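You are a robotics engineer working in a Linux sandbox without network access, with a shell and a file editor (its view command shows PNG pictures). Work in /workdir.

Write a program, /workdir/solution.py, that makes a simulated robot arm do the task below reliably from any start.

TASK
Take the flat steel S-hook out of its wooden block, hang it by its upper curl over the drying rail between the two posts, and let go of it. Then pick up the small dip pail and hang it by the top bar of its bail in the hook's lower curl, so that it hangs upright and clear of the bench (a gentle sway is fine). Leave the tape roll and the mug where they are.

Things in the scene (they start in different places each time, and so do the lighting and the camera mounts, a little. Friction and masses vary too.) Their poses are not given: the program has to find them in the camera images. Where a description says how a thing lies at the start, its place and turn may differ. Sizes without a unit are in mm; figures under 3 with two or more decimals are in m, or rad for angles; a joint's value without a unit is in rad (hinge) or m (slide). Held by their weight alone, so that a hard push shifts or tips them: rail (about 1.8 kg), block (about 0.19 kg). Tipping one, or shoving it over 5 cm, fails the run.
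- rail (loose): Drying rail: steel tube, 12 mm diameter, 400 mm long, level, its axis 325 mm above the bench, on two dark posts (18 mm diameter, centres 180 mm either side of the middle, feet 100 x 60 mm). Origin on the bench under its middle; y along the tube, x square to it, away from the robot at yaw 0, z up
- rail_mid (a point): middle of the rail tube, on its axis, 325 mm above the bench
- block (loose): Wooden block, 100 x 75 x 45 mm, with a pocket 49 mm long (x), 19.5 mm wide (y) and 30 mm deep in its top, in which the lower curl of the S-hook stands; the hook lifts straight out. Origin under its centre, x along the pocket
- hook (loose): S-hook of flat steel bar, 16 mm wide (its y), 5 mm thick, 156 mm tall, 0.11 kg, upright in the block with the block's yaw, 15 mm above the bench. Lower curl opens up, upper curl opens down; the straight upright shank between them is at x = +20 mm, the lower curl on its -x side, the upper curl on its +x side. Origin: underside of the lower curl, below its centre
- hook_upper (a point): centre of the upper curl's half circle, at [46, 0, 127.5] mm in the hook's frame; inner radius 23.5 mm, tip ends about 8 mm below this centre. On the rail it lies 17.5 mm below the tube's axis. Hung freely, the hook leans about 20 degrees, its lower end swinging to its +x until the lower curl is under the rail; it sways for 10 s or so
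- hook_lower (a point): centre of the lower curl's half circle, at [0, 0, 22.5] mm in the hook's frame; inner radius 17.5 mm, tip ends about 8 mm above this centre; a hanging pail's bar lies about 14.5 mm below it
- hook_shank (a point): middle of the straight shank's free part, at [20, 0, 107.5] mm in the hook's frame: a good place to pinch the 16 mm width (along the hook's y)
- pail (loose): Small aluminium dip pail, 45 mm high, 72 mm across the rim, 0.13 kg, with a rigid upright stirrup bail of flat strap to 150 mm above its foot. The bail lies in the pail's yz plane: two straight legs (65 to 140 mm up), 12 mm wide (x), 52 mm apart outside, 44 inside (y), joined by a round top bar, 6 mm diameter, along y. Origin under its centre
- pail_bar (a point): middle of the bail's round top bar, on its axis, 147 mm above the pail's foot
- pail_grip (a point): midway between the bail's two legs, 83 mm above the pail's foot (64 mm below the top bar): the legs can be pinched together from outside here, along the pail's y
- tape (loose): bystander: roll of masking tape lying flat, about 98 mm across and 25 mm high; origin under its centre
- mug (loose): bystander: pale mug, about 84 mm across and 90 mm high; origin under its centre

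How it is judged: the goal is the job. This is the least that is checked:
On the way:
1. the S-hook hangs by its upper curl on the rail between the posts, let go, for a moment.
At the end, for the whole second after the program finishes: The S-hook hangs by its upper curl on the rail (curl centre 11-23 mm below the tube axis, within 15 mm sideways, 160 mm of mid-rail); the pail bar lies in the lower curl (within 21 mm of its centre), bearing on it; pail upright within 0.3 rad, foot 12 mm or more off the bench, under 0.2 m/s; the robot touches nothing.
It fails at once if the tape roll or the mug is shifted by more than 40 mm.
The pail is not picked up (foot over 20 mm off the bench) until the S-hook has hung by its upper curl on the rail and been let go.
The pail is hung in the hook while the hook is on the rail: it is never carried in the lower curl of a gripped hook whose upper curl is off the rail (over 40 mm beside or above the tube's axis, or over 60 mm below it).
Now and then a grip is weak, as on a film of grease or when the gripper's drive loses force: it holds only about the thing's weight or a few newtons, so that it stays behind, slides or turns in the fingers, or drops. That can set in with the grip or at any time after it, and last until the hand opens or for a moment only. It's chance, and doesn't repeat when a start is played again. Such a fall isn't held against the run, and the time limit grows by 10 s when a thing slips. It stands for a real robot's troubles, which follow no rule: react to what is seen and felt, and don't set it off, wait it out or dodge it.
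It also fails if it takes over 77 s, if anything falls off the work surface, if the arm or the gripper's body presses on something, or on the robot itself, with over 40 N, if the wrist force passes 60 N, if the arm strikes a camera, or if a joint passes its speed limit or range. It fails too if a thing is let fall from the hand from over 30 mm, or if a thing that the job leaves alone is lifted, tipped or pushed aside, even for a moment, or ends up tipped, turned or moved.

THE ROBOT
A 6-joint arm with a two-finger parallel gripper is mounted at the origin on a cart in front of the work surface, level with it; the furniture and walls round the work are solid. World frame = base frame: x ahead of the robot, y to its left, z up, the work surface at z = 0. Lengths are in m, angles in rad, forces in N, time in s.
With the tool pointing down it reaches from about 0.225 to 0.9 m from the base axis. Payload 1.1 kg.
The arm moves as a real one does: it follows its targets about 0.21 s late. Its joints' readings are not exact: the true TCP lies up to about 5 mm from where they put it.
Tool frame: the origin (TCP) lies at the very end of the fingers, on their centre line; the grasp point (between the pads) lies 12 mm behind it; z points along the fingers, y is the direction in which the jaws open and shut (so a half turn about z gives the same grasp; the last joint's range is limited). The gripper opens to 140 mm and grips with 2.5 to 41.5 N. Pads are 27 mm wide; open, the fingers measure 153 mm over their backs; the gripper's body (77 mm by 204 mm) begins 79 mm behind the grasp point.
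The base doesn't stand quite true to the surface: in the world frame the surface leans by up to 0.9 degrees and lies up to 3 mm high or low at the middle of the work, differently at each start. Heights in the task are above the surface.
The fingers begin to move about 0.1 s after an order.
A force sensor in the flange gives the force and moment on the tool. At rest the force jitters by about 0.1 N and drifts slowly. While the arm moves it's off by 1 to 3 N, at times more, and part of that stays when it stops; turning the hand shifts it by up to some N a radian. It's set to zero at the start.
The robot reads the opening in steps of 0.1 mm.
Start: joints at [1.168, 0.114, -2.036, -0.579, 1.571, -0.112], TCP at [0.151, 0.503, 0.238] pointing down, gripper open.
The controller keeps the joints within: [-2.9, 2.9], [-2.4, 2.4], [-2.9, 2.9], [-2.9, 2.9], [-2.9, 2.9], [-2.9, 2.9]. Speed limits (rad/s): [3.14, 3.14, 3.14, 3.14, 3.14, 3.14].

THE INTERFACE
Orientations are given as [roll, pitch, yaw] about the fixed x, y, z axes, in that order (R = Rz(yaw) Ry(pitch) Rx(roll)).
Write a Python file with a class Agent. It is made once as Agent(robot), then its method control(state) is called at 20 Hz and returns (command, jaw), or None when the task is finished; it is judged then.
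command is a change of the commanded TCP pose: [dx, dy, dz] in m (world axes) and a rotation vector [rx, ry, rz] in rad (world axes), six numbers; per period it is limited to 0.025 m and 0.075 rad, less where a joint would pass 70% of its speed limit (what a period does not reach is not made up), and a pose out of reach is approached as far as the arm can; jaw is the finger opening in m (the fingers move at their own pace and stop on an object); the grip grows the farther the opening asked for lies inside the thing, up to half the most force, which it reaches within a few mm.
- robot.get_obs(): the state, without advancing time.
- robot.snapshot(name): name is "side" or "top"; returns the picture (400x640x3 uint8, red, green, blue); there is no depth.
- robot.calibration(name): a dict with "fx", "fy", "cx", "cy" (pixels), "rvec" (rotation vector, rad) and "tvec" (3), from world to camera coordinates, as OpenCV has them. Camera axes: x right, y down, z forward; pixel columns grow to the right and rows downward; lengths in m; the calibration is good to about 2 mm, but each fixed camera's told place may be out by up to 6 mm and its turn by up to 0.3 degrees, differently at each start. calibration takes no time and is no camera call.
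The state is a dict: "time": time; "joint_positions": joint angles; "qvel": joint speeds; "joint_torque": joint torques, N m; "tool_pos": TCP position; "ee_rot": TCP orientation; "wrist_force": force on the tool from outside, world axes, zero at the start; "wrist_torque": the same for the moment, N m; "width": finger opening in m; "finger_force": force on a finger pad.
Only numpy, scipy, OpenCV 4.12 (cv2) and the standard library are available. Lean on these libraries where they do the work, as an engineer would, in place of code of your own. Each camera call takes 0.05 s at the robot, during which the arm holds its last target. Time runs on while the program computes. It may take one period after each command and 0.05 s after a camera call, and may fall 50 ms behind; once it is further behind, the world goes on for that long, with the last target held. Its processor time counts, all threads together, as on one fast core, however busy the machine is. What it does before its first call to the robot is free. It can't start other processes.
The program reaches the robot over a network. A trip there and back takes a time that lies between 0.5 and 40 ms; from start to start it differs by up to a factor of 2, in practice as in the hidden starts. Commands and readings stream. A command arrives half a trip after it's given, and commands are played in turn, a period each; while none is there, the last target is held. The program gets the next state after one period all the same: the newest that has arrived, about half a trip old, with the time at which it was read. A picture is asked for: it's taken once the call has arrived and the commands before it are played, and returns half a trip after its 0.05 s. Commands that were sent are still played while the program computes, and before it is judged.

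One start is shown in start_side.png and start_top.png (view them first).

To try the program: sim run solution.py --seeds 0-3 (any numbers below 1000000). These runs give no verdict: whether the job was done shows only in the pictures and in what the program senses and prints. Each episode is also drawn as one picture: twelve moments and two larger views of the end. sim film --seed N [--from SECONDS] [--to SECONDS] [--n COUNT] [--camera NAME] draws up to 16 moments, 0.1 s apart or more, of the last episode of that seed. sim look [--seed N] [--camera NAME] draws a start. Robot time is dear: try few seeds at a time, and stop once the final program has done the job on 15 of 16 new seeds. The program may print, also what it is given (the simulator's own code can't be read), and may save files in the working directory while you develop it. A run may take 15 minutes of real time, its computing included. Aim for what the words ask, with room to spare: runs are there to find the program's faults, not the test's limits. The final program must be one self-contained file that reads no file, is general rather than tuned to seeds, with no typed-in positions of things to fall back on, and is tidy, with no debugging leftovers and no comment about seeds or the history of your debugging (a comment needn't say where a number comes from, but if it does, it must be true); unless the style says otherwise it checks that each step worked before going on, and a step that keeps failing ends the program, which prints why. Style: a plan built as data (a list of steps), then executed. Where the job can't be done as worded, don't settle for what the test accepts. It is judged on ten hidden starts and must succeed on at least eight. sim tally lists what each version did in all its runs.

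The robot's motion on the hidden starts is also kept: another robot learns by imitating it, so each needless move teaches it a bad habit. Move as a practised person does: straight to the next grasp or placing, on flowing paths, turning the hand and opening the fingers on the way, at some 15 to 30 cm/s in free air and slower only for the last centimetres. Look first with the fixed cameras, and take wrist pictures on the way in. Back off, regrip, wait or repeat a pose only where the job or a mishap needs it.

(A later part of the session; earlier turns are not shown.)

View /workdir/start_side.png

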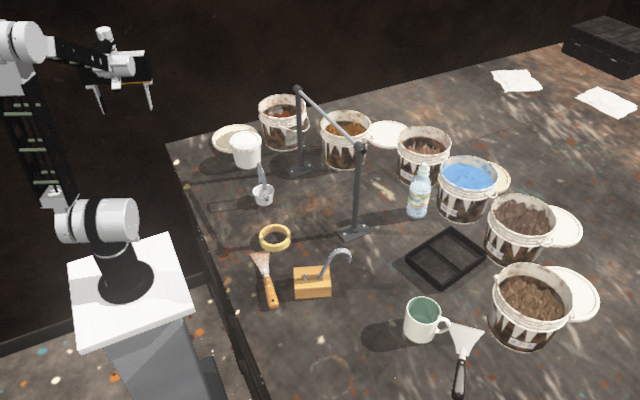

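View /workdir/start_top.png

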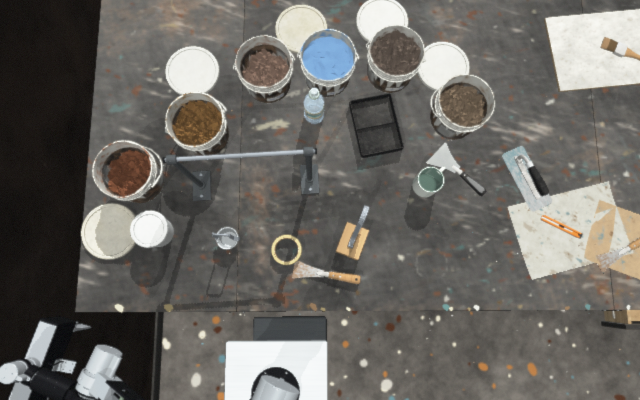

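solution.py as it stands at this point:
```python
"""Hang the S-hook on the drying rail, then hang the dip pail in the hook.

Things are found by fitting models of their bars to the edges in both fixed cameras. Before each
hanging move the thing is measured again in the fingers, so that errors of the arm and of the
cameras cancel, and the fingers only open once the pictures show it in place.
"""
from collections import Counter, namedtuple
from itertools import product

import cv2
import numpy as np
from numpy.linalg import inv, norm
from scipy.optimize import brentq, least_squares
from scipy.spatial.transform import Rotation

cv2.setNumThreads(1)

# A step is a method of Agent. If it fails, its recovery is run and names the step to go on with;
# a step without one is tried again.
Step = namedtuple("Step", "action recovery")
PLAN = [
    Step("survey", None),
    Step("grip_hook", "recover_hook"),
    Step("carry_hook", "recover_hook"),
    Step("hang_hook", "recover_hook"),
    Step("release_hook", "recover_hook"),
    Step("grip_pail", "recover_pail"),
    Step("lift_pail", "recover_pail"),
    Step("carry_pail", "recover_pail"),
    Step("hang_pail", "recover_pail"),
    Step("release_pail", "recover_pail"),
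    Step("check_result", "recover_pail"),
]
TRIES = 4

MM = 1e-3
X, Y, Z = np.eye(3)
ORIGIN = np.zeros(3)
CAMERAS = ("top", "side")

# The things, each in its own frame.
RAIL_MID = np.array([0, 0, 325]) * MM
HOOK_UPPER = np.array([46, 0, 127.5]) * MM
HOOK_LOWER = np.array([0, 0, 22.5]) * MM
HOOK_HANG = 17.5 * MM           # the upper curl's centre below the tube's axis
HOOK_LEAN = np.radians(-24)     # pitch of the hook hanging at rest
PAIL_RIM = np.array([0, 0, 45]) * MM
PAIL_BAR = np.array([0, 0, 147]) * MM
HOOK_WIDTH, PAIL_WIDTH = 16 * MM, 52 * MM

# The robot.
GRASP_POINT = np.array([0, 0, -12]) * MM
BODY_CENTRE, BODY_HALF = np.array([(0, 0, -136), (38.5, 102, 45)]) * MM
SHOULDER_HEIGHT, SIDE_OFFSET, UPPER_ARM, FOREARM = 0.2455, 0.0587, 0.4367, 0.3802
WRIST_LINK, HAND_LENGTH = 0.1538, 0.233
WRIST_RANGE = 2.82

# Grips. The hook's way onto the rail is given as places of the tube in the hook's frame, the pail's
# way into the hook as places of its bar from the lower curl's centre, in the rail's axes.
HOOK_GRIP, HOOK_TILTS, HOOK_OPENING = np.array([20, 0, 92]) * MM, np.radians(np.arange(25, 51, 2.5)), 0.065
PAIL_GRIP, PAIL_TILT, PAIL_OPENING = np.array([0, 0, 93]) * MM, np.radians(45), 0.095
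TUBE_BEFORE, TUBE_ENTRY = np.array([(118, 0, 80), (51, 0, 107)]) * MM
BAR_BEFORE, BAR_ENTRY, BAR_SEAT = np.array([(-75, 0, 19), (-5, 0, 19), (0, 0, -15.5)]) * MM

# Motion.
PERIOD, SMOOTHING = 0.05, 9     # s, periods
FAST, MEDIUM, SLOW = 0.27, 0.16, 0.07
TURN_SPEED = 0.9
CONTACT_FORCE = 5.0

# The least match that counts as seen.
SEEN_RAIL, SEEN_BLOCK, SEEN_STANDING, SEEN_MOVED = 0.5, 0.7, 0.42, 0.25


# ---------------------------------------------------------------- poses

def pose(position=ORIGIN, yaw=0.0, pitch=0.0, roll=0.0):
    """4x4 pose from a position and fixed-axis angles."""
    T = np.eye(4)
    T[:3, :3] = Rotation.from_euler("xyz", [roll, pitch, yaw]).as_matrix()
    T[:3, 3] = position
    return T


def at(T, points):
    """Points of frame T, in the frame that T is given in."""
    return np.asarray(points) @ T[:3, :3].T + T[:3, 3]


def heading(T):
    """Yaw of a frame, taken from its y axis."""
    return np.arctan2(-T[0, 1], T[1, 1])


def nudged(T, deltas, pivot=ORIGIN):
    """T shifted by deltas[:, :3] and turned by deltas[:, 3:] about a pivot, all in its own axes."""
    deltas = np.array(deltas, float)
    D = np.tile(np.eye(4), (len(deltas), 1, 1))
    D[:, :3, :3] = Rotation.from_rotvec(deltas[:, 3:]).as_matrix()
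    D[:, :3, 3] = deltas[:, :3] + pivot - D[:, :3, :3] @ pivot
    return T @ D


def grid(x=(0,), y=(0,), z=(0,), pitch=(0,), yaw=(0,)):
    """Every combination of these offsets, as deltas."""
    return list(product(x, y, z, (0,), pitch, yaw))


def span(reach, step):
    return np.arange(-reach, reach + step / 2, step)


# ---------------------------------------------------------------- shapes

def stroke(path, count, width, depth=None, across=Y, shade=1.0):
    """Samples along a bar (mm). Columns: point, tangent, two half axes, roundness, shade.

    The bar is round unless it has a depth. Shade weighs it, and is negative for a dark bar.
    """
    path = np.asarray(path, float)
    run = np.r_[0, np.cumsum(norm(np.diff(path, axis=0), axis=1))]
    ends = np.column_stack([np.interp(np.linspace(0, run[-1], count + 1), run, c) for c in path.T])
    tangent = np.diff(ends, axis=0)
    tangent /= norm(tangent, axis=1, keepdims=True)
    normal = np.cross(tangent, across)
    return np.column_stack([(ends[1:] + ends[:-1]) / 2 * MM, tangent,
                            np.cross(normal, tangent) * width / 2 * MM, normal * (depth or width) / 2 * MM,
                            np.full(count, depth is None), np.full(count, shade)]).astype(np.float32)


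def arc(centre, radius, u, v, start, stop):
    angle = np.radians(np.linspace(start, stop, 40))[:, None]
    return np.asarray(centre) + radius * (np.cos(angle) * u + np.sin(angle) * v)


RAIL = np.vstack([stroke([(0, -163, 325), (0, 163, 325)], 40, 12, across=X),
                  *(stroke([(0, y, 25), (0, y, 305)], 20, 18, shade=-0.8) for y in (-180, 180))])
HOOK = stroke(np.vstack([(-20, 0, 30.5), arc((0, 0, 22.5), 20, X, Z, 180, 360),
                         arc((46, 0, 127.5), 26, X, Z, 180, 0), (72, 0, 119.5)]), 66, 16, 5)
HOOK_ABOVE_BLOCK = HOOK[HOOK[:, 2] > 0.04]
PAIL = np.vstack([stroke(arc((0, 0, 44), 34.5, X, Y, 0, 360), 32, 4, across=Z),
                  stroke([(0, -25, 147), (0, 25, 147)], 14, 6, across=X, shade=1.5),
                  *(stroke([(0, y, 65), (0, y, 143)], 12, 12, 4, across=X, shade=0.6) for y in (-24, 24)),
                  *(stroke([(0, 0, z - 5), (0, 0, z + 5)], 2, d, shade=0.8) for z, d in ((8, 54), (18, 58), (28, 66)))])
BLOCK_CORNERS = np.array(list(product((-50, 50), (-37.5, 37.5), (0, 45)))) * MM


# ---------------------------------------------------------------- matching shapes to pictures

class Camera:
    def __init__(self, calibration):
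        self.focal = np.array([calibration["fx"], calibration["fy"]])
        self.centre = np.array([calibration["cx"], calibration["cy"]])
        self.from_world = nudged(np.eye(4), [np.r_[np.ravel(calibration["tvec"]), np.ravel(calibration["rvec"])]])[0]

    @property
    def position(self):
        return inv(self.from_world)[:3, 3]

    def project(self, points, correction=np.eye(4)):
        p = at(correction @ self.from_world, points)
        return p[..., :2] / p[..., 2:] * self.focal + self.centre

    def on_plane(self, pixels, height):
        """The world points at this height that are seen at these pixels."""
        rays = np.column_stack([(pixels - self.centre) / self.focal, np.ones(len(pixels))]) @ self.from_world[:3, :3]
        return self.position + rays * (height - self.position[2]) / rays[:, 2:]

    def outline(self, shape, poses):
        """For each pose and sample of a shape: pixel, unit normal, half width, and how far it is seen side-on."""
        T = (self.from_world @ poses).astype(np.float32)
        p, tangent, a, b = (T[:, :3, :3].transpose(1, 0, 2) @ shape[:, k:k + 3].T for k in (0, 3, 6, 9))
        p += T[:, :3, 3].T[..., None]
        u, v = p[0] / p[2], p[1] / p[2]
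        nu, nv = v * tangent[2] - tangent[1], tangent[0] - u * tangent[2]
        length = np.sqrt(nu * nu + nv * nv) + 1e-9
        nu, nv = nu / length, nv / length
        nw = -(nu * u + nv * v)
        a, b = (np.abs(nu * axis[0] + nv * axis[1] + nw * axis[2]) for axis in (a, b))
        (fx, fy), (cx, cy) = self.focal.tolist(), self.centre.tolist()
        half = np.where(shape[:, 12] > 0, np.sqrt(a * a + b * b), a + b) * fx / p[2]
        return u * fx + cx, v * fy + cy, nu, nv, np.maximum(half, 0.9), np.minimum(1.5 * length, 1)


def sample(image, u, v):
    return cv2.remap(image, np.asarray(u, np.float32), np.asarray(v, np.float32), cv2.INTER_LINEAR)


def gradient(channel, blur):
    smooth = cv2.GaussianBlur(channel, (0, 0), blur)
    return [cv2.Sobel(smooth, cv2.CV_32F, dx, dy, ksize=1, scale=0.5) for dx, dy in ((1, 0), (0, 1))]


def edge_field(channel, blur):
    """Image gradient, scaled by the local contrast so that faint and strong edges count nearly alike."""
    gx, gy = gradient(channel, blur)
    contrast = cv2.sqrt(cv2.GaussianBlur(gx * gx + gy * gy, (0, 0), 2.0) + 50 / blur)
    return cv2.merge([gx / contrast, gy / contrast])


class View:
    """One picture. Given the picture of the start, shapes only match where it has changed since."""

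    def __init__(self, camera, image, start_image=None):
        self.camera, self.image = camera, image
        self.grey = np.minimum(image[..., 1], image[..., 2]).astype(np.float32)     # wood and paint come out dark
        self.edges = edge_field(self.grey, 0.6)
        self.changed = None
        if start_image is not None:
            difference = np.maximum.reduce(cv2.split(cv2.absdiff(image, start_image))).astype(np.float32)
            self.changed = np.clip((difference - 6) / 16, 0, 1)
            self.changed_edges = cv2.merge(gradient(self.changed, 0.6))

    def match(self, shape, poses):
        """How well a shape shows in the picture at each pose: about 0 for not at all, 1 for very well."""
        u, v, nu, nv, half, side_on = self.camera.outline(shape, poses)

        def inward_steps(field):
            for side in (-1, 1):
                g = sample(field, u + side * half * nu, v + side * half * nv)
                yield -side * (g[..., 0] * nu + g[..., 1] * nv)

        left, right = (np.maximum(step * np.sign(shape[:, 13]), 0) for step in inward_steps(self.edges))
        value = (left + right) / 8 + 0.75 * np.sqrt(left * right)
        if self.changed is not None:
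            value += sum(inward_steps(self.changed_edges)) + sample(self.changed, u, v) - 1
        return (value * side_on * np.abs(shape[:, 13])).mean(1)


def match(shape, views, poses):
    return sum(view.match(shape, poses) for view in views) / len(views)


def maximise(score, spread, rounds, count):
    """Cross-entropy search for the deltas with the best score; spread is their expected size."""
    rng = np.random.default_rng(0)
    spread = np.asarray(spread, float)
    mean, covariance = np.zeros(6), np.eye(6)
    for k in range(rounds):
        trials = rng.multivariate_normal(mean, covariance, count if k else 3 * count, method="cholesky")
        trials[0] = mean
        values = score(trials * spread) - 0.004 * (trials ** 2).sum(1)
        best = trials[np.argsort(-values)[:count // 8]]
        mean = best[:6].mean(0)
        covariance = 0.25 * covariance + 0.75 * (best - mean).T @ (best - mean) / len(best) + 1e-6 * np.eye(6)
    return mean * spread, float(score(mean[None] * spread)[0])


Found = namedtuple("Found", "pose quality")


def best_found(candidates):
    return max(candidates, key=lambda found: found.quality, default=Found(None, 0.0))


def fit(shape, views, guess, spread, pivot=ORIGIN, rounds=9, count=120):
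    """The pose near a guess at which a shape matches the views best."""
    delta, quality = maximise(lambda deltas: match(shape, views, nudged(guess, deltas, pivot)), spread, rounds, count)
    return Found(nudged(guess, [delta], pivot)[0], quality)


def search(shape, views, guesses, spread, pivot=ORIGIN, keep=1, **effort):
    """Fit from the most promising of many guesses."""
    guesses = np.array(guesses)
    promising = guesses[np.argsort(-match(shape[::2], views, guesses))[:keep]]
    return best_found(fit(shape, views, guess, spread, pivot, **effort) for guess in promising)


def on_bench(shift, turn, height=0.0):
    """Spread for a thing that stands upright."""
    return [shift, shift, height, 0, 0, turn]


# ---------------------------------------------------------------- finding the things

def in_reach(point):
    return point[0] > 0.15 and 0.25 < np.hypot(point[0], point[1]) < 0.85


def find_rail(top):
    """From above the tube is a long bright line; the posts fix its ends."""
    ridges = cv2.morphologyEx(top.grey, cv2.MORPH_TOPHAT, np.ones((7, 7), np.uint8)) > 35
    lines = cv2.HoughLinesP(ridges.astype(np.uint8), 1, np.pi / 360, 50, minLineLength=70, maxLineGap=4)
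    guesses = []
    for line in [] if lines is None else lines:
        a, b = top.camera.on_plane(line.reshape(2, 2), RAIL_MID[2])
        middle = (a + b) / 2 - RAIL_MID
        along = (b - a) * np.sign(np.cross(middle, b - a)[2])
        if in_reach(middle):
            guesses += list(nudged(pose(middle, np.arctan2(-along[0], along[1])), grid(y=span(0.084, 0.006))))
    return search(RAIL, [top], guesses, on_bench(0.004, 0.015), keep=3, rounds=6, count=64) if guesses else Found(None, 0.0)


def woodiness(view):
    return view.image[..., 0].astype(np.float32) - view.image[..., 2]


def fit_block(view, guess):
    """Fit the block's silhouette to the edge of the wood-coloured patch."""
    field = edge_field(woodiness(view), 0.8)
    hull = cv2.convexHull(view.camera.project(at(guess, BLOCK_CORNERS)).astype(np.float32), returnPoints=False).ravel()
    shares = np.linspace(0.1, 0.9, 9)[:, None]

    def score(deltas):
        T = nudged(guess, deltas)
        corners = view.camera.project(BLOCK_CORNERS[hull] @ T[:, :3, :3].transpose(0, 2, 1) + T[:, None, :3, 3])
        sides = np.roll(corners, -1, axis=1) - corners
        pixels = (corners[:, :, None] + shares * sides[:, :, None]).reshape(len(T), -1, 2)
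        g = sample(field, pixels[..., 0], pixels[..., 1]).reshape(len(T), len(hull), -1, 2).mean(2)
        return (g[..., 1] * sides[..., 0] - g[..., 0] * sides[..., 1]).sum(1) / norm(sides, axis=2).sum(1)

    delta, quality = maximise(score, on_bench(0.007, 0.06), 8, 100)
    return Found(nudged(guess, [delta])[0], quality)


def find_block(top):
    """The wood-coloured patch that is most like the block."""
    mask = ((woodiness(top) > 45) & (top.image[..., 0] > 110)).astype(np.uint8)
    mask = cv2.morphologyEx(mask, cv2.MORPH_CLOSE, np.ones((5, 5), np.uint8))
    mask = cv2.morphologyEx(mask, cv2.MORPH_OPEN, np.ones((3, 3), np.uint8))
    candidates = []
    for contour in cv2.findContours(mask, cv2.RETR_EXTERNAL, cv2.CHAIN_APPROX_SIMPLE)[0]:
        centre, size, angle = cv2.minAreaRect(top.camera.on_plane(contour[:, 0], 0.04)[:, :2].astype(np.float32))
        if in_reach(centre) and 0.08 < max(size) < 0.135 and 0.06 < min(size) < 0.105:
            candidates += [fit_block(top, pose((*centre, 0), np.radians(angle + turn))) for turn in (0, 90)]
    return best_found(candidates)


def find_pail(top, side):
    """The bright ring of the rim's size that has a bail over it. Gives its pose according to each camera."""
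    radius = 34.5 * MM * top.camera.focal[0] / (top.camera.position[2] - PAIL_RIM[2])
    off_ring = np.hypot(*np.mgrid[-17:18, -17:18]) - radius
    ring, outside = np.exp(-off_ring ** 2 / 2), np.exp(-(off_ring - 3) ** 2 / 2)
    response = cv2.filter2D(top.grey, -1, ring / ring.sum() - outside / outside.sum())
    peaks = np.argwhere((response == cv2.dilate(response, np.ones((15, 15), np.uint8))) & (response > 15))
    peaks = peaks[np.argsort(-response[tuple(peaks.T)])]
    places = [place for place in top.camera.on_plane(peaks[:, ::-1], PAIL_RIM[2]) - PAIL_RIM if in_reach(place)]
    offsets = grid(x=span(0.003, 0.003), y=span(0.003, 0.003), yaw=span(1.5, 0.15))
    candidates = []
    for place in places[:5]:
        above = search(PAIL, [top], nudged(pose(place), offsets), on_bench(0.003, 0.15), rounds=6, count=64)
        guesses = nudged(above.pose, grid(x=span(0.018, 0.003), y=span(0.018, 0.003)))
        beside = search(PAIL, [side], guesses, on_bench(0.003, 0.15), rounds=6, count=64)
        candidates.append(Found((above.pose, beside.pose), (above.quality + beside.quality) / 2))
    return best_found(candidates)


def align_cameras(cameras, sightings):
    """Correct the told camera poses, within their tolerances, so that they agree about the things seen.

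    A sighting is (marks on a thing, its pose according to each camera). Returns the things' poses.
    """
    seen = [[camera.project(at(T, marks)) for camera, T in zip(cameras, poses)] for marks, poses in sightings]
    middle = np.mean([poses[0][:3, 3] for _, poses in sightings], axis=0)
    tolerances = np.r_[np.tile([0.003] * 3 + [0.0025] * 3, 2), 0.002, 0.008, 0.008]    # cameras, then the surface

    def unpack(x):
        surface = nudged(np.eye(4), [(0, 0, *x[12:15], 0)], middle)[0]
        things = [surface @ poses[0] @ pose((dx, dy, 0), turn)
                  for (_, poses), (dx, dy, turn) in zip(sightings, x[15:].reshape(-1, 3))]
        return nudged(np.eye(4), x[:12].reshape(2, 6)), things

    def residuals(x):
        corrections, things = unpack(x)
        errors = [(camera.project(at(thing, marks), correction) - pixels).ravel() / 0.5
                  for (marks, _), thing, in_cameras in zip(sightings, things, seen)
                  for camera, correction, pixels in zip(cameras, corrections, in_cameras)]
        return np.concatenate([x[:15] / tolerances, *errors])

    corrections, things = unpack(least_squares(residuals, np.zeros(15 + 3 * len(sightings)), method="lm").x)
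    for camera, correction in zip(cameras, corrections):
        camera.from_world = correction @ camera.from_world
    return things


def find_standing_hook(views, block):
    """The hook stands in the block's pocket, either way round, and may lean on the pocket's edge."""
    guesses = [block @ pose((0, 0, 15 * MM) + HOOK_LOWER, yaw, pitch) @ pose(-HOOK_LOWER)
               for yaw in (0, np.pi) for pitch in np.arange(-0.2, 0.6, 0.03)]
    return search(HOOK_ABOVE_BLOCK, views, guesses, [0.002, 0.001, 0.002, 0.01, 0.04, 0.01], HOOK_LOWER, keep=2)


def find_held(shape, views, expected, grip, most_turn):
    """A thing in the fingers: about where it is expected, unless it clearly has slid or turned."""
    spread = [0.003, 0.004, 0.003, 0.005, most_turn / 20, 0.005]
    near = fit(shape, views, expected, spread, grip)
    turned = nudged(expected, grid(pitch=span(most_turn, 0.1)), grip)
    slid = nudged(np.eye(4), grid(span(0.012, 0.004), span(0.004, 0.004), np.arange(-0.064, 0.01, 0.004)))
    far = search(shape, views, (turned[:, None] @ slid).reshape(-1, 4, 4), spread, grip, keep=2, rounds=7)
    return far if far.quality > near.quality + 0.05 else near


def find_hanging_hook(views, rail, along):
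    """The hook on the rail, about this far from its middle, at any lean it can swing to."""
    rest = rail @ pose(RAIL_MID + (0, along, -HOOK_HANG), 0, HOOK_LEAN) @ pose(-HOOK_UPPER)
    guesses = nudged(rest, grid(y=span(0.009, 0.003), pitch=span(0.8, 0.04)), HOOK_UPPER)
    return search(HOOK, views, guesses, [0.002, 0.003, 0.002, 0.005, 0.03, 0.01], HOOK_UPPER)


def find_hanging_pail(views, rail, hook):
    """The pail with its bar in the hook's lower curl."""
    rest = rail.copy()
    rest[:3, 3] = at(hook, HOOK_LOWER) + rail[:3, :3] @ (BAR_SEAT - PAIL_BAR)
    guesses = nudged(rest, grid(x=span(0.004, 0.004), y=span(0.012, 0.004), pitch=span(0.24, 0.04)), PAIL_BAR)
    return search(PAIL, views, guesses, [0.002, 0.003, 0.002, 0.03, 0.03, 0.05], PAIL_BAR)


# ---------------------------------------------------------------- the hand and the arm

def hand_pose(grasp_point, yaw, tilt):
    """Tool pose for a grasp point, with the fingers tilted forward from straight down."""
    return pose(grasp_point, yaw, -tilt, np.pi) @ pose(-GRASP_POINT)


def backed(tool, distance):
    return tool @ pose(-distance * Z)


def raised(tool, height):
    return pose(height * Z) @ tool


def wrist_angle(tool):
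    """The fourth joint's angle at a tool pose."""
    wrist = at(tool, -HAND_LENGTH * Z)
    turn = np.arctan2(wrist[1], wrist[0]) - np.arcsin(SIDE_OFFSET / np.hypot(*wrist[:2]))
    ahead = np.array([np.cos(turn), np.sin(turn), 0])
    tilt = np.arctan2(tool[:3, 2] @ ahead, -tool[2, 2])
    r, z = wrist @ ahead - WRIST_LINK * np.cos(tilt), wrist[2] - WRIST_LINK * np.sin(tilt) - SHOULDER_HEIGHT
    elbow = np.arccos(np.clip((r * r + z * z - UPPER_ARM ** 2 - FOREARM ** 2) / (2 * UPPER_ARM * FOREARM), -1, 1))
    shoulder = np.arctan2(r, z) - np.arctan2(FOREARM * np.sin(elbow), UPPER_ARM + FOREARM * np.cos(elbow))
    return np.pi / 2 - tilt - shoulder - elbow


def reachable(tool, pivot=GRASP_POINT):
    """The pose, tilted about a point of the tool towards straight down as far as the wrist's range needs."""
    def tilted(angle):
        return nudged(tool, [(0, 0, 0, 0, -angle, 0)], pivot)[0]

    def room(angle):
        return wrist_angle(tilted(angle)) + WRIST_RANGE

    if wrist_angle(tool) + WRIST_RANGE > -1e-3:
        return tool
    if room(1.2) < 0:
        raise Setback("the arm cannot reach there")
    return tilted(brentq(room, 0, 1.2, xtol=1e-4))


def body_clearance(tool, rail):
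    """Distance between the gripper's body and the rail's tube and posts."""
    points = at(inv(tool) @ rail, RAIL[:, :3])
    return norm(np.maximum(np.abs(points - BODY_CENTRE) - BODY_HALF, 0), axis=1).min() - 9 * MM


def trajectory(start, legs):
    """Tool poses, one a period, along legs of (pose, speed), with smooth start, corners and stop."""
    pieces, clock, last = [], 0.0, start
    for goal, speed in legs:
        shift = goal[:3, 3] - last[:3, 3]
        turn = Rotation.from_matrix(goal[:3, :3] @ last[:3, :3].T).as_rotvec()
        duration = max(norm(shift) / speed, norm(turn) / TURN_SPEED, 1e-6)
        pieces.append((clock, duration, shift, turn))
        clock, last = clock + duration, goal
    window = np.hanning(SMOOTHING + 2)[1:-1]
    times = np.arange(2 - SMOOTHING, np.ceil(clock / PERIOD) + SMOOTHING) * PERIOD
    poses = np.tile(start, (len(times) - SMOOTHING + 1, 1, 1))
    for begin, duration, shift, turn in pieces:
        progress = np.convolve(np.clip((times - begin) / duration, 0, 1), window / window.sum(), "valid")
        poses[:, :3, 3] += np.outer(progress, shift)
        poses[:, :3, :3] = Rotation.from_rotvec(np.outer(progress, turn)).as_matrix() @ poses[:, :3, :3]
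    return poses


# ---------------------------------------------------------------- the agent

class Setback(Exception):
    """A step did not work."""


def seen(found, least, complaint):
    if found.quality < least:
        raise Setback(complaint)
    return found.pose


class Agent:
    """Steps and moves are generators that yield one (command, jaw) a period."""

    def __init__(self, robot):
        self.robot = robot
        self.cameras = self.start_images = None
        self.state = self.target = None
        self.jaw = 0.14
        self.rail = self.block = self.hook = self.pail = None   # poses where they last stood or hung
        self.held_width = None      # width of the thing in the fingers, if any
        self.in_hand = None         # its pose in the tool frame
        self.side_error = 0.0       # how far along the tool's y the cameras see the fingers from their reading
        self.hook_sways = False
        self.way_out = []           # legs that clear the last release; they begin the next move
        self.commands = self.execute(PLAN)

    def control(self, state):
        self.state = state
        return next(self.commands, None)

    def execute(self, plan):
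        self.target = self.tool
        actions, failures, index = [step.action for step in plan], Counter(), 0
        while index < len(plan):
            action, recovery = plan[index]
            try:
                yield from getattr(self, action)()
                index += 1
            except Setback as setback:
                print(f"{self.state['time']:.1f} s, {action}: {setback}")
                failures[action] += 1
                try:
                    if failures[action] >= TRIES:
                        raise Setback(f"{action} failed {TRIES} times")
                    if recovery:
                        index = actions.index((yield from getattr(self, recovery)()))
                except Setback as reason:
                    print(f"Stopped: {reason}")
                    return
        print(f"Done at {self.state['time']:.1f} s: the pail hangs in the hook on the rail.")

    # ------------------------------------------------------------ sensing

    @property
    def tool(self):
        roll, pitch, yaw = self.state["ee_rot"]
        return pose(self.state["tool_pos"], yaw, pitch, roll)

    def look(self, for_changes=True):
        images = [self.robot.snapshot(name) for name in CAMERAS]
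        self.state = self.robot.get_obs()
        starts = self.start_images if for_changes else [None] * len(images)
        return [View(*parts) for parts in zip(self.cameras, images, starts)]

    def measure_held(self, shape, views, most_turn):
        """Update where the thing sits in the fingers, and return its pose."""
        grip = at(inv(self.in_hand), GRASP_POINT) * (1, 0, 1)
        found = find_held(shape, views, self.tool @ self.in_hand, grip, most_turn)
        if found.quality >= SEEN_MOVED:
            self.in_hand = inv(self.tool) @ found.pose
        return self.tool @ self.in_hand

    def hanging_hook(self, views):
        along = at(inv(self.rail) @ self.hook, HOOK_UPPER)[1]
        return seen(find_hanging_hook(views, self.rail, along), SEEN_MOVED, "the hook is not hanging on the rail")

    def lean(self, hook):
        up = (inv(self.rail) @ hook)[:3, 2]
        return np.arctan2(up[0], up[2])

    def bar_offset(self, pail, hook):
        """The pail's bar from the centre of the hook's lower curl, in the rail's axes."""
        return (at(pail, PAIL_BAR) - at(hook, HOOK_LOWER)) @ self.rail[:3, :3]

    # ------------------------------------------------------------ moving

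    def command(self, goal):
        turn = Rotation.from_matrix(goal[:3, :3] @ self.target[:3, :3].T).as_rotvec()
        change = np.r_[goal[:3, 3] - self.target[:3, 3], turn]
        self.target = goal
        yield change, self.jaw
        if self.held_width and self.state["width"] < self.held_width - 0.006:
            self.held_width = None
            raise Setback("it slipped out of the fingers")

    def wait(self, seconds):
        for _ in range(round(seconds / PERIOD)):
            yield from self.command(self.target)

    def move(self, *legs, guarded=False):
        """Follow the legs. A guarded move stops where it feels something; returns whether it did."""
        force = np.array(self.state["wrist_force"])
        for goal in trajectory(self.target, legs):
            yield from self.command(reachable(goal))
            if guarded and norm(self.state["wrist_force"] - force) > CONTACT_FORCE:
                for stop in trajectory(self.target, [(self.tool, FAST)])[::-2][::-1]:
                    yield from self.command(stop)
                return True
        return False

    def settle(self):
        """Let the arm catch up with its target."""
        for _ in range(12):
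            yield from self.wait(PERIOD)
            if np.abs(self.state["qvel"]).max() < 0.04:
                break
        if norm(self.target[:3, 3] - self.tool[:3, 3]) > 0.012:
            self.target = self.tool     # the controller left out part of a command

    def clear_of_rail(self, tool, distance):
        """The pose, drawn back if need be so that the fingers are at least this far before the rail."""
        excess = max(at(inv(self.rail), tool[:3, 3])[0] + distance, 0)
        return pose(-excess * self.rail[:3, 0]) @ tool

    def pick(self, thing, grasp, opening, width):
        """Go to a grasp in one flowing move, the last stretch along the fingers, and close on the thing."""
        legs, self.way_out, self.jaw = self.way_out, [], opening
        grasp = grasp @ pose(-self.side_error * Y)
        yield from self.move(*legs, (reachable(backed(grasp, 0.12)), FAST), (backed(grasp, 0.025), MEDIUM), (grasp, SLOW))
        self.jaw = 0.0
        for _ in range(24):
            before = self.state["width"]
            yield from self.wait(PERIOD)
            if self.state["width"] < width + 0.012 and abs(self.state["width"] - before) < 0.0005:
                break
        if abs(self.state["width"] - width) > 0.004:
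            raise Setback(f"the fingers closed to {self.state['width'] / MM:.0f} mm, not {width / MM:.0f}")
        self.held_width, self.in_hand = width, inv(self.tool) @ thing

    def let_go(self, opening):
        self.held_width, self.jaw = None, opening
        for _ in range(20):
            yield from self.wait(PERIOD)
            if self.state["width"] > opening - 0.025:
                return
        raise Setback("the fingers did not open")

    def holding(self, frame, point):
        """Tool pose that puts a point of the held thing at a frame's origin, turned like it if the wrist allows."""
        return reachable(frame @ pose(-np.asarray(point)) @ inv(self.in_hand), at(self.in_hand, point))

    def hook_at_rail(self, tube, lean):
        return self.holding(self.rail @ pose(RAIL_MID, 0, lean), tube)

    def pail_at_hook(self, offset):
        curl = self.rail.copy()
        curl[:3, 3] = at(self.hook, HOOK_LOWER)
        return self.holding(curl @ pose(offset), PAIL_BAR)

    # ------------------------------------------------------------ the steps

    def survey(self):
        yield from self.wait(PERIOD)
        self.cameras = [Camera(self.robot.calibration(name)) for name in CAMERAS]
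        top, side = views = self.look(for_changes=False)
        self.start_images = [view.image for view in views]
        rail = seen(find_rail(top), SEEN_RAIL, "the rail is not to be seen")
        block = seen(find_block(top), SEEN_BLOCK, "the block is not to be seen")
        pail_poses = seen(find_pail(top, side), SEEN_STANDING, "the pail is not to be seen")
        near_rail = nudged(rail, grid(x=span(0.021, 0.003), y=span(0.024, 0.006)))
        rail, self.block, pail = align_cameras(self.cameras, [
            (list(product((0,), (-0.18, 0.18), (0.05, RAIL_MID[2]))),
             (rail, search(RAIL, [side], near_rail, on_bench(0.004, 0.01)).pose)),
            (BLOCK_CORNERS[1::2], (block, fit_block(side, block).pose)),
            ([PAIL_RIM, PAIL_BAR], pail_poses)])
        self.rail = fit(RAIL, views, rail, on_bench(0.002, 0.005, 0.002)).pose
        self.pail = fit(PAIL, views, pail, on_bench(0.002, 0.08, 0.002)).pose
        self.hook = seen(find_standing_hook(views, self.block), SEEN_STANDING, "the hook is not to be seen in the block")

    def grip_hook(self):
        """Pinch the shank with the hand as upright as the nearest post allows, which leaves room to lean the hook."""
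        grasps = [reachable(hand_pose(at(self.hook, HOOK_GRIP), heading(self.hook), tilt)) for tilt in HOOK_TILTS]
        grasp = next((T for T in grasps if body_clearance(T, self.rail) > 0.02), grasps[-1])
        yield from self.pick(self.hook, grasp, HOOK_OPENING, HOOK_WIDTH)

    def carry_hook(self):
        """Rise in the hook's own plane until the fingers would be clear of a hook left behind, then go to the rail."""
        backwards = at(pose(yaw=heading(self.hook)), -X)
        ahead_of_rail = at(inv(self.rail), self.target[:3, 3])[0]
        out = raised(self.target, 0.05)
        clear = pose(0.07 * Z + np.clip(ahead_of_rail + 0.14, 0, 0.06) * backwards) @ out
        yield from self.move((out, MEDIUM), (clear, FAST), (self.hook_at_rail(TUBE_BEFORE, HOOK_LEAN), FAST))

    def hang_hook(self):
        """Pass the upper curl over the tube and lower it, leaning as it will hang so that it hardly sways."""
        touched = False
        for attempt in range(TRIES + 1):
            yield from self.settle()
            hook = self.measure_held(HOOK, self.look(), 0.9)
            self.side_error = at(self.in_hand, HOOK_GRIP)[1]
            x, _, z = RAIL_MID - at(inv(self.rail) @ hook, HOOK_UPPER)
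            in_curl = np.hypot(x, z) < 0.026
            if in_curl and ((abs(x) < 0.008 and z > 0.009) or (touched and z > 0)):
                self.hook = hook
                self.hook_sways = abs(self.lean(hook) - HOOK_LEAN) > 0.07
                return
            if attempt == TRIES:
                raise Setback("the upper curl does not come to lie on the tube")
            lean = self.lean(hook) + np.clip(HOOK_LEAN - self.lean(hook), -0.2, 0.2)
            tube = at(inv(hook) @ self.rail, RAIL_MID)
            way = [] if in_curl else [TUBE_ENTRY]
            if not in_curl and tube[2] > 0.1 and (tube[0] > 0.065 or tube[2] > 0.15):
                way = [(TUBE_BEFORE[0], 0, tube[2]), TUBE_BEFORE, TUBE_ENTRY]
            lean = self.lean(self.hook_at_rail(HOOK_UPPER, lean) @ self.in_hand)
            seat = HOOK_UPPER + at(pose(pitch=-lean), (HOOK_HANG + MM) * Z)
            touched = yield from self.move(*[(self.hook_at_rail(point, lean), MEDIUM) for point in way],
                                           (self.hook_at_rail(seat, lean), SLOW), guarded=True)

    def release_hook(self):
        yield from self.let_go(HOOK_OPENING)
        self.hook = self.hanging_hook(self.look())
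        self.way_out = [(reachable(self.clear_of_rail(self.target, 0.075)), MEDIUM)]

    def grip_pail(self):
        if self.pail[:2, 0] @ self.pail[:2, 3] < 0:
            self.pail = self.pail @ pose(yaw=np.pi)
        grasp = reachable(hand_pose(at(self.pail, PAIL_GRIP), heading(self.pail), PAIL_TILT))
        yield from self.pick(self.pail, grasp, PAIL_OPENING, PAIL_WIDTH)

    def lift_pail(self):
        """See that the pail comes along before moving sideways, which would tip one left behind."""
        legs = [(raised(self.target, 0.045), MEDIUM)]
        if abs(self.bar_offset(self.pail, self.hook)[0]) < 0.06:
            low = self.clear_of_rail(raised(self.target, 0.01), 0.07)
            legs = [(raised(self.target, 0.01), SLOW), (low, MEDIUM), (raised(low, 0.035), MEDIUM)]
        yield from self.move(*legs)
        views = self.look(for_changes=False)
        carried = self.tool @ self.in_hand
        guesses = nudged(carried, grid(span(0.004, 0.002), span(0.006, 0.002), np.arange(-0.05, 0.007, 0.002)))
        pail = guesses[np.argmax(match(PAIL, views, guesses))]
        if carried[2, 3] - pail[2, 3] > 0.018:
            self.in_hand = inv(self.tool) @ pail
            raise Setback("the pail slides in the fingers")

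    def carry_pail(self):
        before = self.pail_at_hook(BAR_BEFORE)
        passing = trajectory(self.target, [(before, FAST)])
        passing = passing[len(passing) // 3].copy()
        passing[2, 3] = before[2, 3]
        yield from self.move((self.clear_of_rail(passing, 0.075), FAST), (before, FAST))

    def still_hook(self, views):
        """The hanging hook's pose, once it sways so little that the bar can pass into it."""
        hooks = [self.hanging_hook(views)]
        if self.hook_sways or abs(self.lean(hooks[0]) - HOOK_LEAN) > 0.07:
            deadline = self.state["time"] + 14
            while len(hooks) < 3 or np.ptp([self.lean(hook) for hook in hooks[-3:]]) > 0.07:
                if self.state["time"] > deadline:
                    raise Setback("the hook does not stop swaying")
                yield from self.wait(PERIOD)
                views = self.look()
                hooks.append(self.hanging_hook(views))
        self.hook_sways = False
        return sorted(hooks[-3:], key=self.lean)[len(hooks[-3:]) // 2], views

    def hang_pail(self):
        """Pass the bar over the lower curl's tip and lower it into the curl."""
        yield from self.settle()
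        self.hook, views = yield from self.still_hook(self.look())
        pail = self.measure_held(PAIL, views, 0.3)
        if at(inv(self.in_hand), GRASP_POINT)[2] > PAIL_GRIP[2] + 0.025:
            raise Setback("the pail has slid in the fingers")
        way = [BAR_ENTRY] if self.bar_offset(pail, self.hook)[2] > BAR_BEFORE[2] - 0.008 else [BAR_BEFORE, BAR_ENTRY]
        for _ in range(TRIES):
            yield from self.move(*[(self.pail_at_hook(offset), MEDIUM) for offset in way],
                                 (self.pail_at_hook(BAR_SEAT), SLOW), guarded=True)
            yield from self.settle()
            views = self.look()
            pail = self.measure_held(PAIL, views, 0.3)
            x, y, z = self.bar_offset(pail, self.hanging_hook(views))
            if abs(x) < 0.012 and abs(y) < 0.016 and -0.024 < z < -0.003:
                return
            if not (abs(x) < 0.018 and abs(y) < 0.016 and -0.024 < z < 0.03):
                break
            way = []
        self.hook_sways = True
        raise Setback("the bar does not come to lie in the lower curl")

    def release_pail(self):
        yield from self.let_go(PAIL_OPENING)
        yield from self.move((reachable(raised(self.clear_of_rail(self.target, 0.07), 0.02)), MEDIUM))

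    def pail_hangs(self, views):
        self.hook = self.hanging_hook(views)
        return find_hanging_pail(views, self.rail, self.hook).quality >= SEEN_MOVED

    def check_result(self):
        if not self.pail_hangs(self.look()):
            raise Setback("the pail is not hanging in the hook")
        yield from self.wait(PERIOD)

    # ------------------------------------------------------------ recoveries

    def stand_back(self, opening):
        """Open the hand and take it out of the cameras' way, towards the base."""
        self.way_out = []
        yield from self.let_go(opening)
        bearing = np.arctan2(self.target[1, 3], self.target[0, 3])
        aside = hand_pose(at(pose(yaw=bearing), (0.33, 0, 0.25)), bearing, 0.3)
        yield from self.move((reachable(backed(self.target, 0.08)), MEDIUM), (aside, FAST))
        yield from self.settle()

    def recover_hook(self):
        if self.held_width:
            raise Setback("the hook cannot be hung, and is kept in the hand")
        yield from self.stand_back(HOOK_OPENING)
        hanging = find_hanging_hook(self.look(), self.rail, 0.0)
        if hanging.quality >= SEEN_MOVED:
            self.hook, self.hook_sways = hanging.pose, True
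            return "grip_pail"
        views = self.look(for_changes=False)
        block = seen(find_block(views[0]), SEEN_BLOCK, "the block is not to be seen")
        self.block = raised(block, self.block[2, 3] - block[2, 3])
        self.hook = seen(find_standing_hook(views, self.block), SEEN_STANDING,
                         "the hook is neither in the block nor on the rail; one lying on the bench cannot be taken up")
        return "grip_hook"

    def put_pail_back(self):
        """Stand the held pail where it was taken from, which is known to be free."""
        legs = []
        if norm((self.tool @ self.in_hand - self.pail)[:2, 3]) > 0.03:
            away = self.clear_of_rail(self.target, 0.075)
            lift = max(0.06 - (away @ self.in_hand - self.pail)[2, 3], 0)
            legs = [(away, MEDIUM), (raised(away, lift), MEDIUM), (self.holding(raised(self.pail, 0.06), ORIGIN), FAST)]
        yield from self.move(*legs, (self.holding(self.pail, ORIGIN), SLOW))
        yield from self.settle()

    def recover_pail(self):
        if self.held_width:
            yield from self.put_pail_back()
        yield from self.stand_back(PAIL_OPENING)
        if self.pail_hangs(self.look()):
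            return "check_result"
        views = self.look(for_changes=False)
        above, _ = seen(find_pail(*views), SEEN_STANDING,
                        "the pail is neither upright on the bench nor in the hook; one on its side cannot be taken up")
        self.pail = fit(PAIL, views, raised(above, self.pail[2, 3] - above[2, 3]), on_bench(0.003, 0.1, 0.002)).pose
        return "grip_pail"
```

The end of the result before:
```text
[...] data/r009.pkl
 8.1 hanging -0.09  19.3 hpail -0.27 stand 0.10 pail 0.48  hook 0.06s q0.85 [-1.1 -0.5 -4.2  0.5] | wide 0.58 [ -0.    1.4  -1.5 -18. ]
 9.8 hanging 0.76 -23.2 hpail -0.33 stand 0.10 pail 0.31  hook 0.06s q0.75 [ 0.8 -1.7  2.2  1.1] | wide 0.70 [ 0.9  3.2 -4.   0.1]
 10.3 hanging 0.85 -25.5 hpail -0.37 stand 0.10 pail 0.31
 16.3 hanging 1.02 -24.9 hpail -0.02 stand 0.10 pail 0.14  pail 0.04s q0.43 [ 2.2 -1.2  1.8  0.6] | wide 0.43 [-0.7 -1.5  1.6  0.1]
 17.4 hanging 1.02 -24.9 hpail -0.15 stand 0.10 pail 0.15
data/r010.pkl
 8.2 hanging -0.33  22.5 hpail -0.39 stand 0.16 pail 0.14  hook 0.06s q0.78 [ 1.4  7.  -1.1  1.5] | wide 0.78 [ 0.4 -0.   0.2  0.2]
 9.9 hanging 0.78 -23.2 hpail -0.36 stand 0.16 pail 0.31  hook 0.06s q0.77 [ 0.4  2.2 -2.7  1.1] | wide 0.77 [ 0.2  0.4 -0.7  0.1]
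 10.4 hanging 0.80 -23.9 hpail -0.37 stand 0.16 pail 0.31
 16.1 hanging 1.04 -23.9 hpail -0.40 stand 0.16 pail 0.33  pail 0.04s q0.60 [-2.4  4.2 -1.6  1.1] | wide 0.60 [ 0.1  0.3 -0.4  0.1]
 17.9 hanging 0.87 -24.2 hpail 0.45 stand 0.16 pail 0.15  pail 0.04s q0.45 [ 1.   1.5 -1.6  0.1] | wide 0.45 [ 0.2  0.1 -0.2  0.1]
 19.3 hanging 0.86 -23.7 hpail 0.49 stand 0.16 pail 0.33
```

```bash
cd /workdir; python3 - <<'E'
def rep(s,a,b):
    assert s.count(a)==1,a
    return s.replace(a,b)
s=open('solution.py').read()
s=rep(s,"SEEN_RAIL, SEEN_BLOCK, SEEN_STANDING, SEEN_MOVED = 0.5, 0.7, 0.42, 0.25","SEEN_RAIL, SEEN_BLOCK, SEEN_HOOK, SEEN_PAIL, SEEN_MOVED = 0.45, 0.7, 0.42, 0.28, 0.2")
s=rep(s,'find_pail(top, side), SEEN_STANDING','find_pail(top, side), SEEN_PAIL')
s=rep(s,'''        above, _ = seen(find_pail(*views), SEEN_STANDING,
                        "the pail is neither upright on the bench nor in the hook; one on its side cannot be taken up")
        self.pail = fit(PAIL, views, raised(above, self.pail[2, 3] - above[2, 3]), on_bench(0.003, 0.1, 0.002)).pose
''','''        lost = "the pail is neither upright on the bench nor in the hook; one on its side cannot be taken up"
        above, _ = seen(find_pail(*views), SEEN_PAIL, lost)
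        guess = raised(above, self.pail[2, 3] - above[2, 3])
        self.pail = seen(fit(PAIL, views, guess, on_bench(0.003, 0.1, 0.002)), SEEN_PAIL, lost)
''')
s=s.replace("SEEN_STANDING","SEEN_HOOK")
s=rep(s,'''    far = search(shape, views, (turned[:, None] @ slid).reshape(-1, 4, 4), spread, grip, keep=2, rounds=7)
    return far if far.quality > near.quality + 0.05 else near
''','''    far = search(shape, views, (turned[:, None] @ slid).reshape(-1, 4, 4), spread, grip, keep=3, rounds=7)
    if far.quality < near.quality + 0.05:
        return near
    swung = nudged(far.pose, grid(y=span(0.009, 0.003), pitch=span(most_turn / 2, 0.03)), shape[shape[:, 2] > 0.12, :3].mean(0))
    return best_found([far, search(shape, views, swung, spread, grip, keep=2)])
''')
open('solution.py','w').write(s)
E
OMP_NUM_THREADS=1 python3 ev4.py | grep -o '[a-z]* 0...s.*' | awk '{print}' | grep hook
cat > mc.py <<'E'
import solution as S
from solution import *
np.set_printoptions(suppress=True,precision=0,linewidth=200)
rng=np.random.default_rng(1);U=rng.uniform
class Fake(Agent):
    @property
    def tool(s): return s.target if s.target is not None else pose((.151,.503,.238),1.28,0,np.pi)
    def look(s,*a,**k): return []
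    def survey(s): yield from s.wait(.05)
    def measure_held(s,*a): return s.tool@s.in_hand
    def hanging_hook(s,v): return s.rail@pose(RAIL_MID-HOOK_HANG*Z,0,HOOK_LEAN)@pose(-HOOK_UPPER)
    def pail_hangs(s,v): return True
    def release_hook(s):
        s.rel=s.lean(s.hook); yield from super().release_hook()
S.match=lambda sh,v,g:-np.abs(np.arange(len(g))-25.)
S.print=lambda *a:None if a[0].startswith('Done') else print(*a)
def bd(F,h,P): return norm(np.maximum(np.abs(at(inv(F),P))-h,0),axis=1).min()
def pd(A,B): return norm(A[:,None]-B,axis=2).min()
RP=np.vstack([RAIL[:,:3],[(0,y,.325) for y in(-.2,-.19,-.18,.18,.19,.2)]])
res={};n=0
while n<250:
    rail=pose((U(.6,.72),U(-.125,.03),0),U(-.21,.21));blk=pose((U(.41,.53),U(-.41,-.2),0),U(-.76,-.33));pail=pose((U(.4,.52),U(.11,.26),0),U(.05,.7))
    if norm(at(rail,(0,-.18,0))-blk[:3,3])<.125 or norm(at(rail,(0,.18,0))-pail[:3,3])<.11: continue
    n+=1
    a=Fake(None);a.rail,a.block,a.pail=rail,blk,pail;hook=a.hook=blk@pose((0,0,.0375),0,.36)@pose(-HOOK_LOWER)
    w=.14;m={};t=0;phase=0;R=at(rail,RP)
    def rec(k,v): m[k]=min(m.get(k,9),v)
    while True:
        fr=a.commands.gi_yieldfrom;step=fr.gi_code.co_name if fr else ''
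        lim={'grip_hook':.016,'carry_hook':.016,'hang_hook':.016}.get(step,.052 if 'pail' in step else 0)
        w=max(np.clip(a.jaw,w-.01,w+.01),lim if a.jaw==0 else 0);t+=.05
        c=a.control(dict(time=t,width=w,qvel=np.zeros(6),wrist_force=np.zeros(3)))
        if c is None: break
        rec('-step',-norm(c[0][:3]));rec('-rot',-norm(c[0][3:]))
        T=a.target;fing=[T@pose((0,s*(w/2+.0033),-.0455)) for s in(-1,1)];fh=[.0135,.0033,.0455]
        B=T@pose(BODY_CENTRE)
        rec(step+' body-rail',bd(B,BODY_HALF,R)-.009);rec(step+' fing-rail',min(bd(F,fh,R) for F in fing)-.006)
        if a.held_width:
            P=at(T@a.in_hand,(HOOK if a.held_width<.03 else PAIL)[:,:3])
            if step!='hang_hook': rec(step+' thing-rail',pd(P,R)-.015)
        if 'hook' in step or step=='grip_pail':
            P=at(pail,PAIL[:,:3]);rec(step+' body-pail',bd(B,BODY_HALF,P));
            if a.jaw>0: rec(step+' fing-pail',min(bd(F,fh,P) for F in fing))
        if step=='grip_hook' and a.jaw>0:
            P=at(hook,HOOK[:,:3]);rec(step+' fing-hook',min(bd(F,fh,P) for F in fing)-.008);rec(step+' body-hook',bd(B,BODY_HALF,P))
        if 'pail' in step:
            P=at(a.hook,HOOK[:,:3]);rec(step+' body-hook',bd(B,BODY_HALF,P));rec(step+' fing-hook',min(bd(F,fh,P) for F in fing)-.008)
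            if step=='carry_pail': rec('carry pail-hook',pd(at(T@a.in_hand,PAIL[:,:3]),P))
    m['-lean']=-(a.rel-HOOK_LEAN)*57.3/1e3;m['-t']=-t/1e3
    for k,v in m.items(): res.setdefault(k,[]).append(v*1e3)
for k,v in res.items():
    if min(v)<45: print('%28s'%k,np.percentile(v,[0,2,10,50]))
E
OMP_NUM_THREADS=1 python3 mc.py
```

```text
hook 0.07s q0.63 [ 2.3  0.5 -4.9  0.6] | wide 0.63 [ 0.   0.3 -0.6 -0.1]
hook 0.06s q0.57 [0.1 0.2 1.3 0.2] | wide 0.58 [ 0.  -0.2  0.5  0.1]
hook 0.06s q0.88 [ 2.3  7.5 -3.  -0.6] | wide 0.91 [ 0.1 -0.  -0.6 -0.2]
hook 0.07s q0.75 [ 1.2  1.4 -1.5 -0.2] | wide 0.76 [-0.   0.1 -0.3 -0.2]
hook 0.06s q0.71 [-2.4  4.1  1.5  0.7] | wide 0.71 [-0.   0.2 -0.1  0. ]
hook 0.06s q0.64 [ 0.9  1.4 -0.8  0.7] | wide 0.64 [ 0.  -0.  -0.1 -0. ]
hook 0.07s q1.01 [ 4.6  7.5 -1.1  1.4] | wide 1.02 [ 0.1  0.1 -0.   0. ]
hook 0.07s q0.83 [ 0.7  2.3 -1.   0. ] | wide 0.84 [-0.   0.2 -0.1 -0. ]
hook 0.06s q0.69 [ 1.3  2.1 -0.1  0.4] | wide 0.69 [ 0.1  0.1 -0.   0.1]
hook 0.06s q0.64 [ 0.3  0.2  1.  -0.8] | wide 0.64 [-0.1  0.1  0.1 -0. ]
hook 0.07s q0.96 [-0.2  7.3 -7.5  4.8] | wide 0.97 [ 0.2  0.3 -0.5  0.2]
hook 0.06s q0.82 [ 0.8  1.6 -1.9  0.8] | wide 0.82 [ 0.1  0.2 -0.2 -0. ]
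hook 0.07s q0.47 [ 0.8  4.8 -2.3  2. ] | wide 0.39 [  0.1   7.6  -4.7 -16.5]
hook 0.06s q0.49 [-0.6  1.1  0.8 -0.3] | wide 0.49 [ 0.2 -0.1  0.1  0.2]
hook 0.06s q0.85 [-1.1 -0.5 -4.2  0.5] | wide 0.91 [-0.5  0.4 -1.2 -0.5]
hook 0.06s q0.75 [ 0.8 -1.7  2.2  1.1] | wide 0.76 [ 0.1  0.2 -0.1  0. ]
hook 0.06s q0.78 [ 1.4  7.  -1.1  1.5] | wide 0.78 [ 0.1  0.1 -0.3  0.1]
hook 0.06s q0.77 [ 0.4  2.2 -2.7  1.1] | wide 0.78 [-0.1  0.3 -0.4 -0. ]
                       -step [-14. -14. -14. -14.]
                        -rot [-45. -45. -45. -44.]
         grip_hook body-rail [ 21.  27.  53. 118.]
         grip_hook fing-hook [24. 24. 24. 24.]
        grip_hook thing-rail [ 15.  60.  95. 168.]
        carry_hook body-rail [ 20.  26.  50. 106.]
       carry_hook thing-rail [15. 30. 45. 47.]
         hang_hook fing-rail [15. 17. 17. 17.]
      release_hook fing-rail [41. 41. 41. 41.]
         grip_pail fing-rail [42. 42. 42. 42.]
         grip_pail body-pail [37. 38. 40. 41.]
         grip_pail fing-pail [23. 23. 23. 23.]
         grip_pail fing-hook [20. 20. 20. 20.]
       carry_pail thing-rail [ 33.  33.  62. 104.]
        carry_pail fing-hook [38. 39. 42. 45.]
         hang_pail body-hook [14. 15. 16. 17.]
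         hang_pail fing-hook [18. 18. 18. 18.]
      release_pail body-hook [14. 15. 16. 17.]
      release_pail fing-hook [25. 25. 26. 27.]
                       -lean [-9. -0. -0. -0.]
                          -t [-18. -18. -18. -17.]
```

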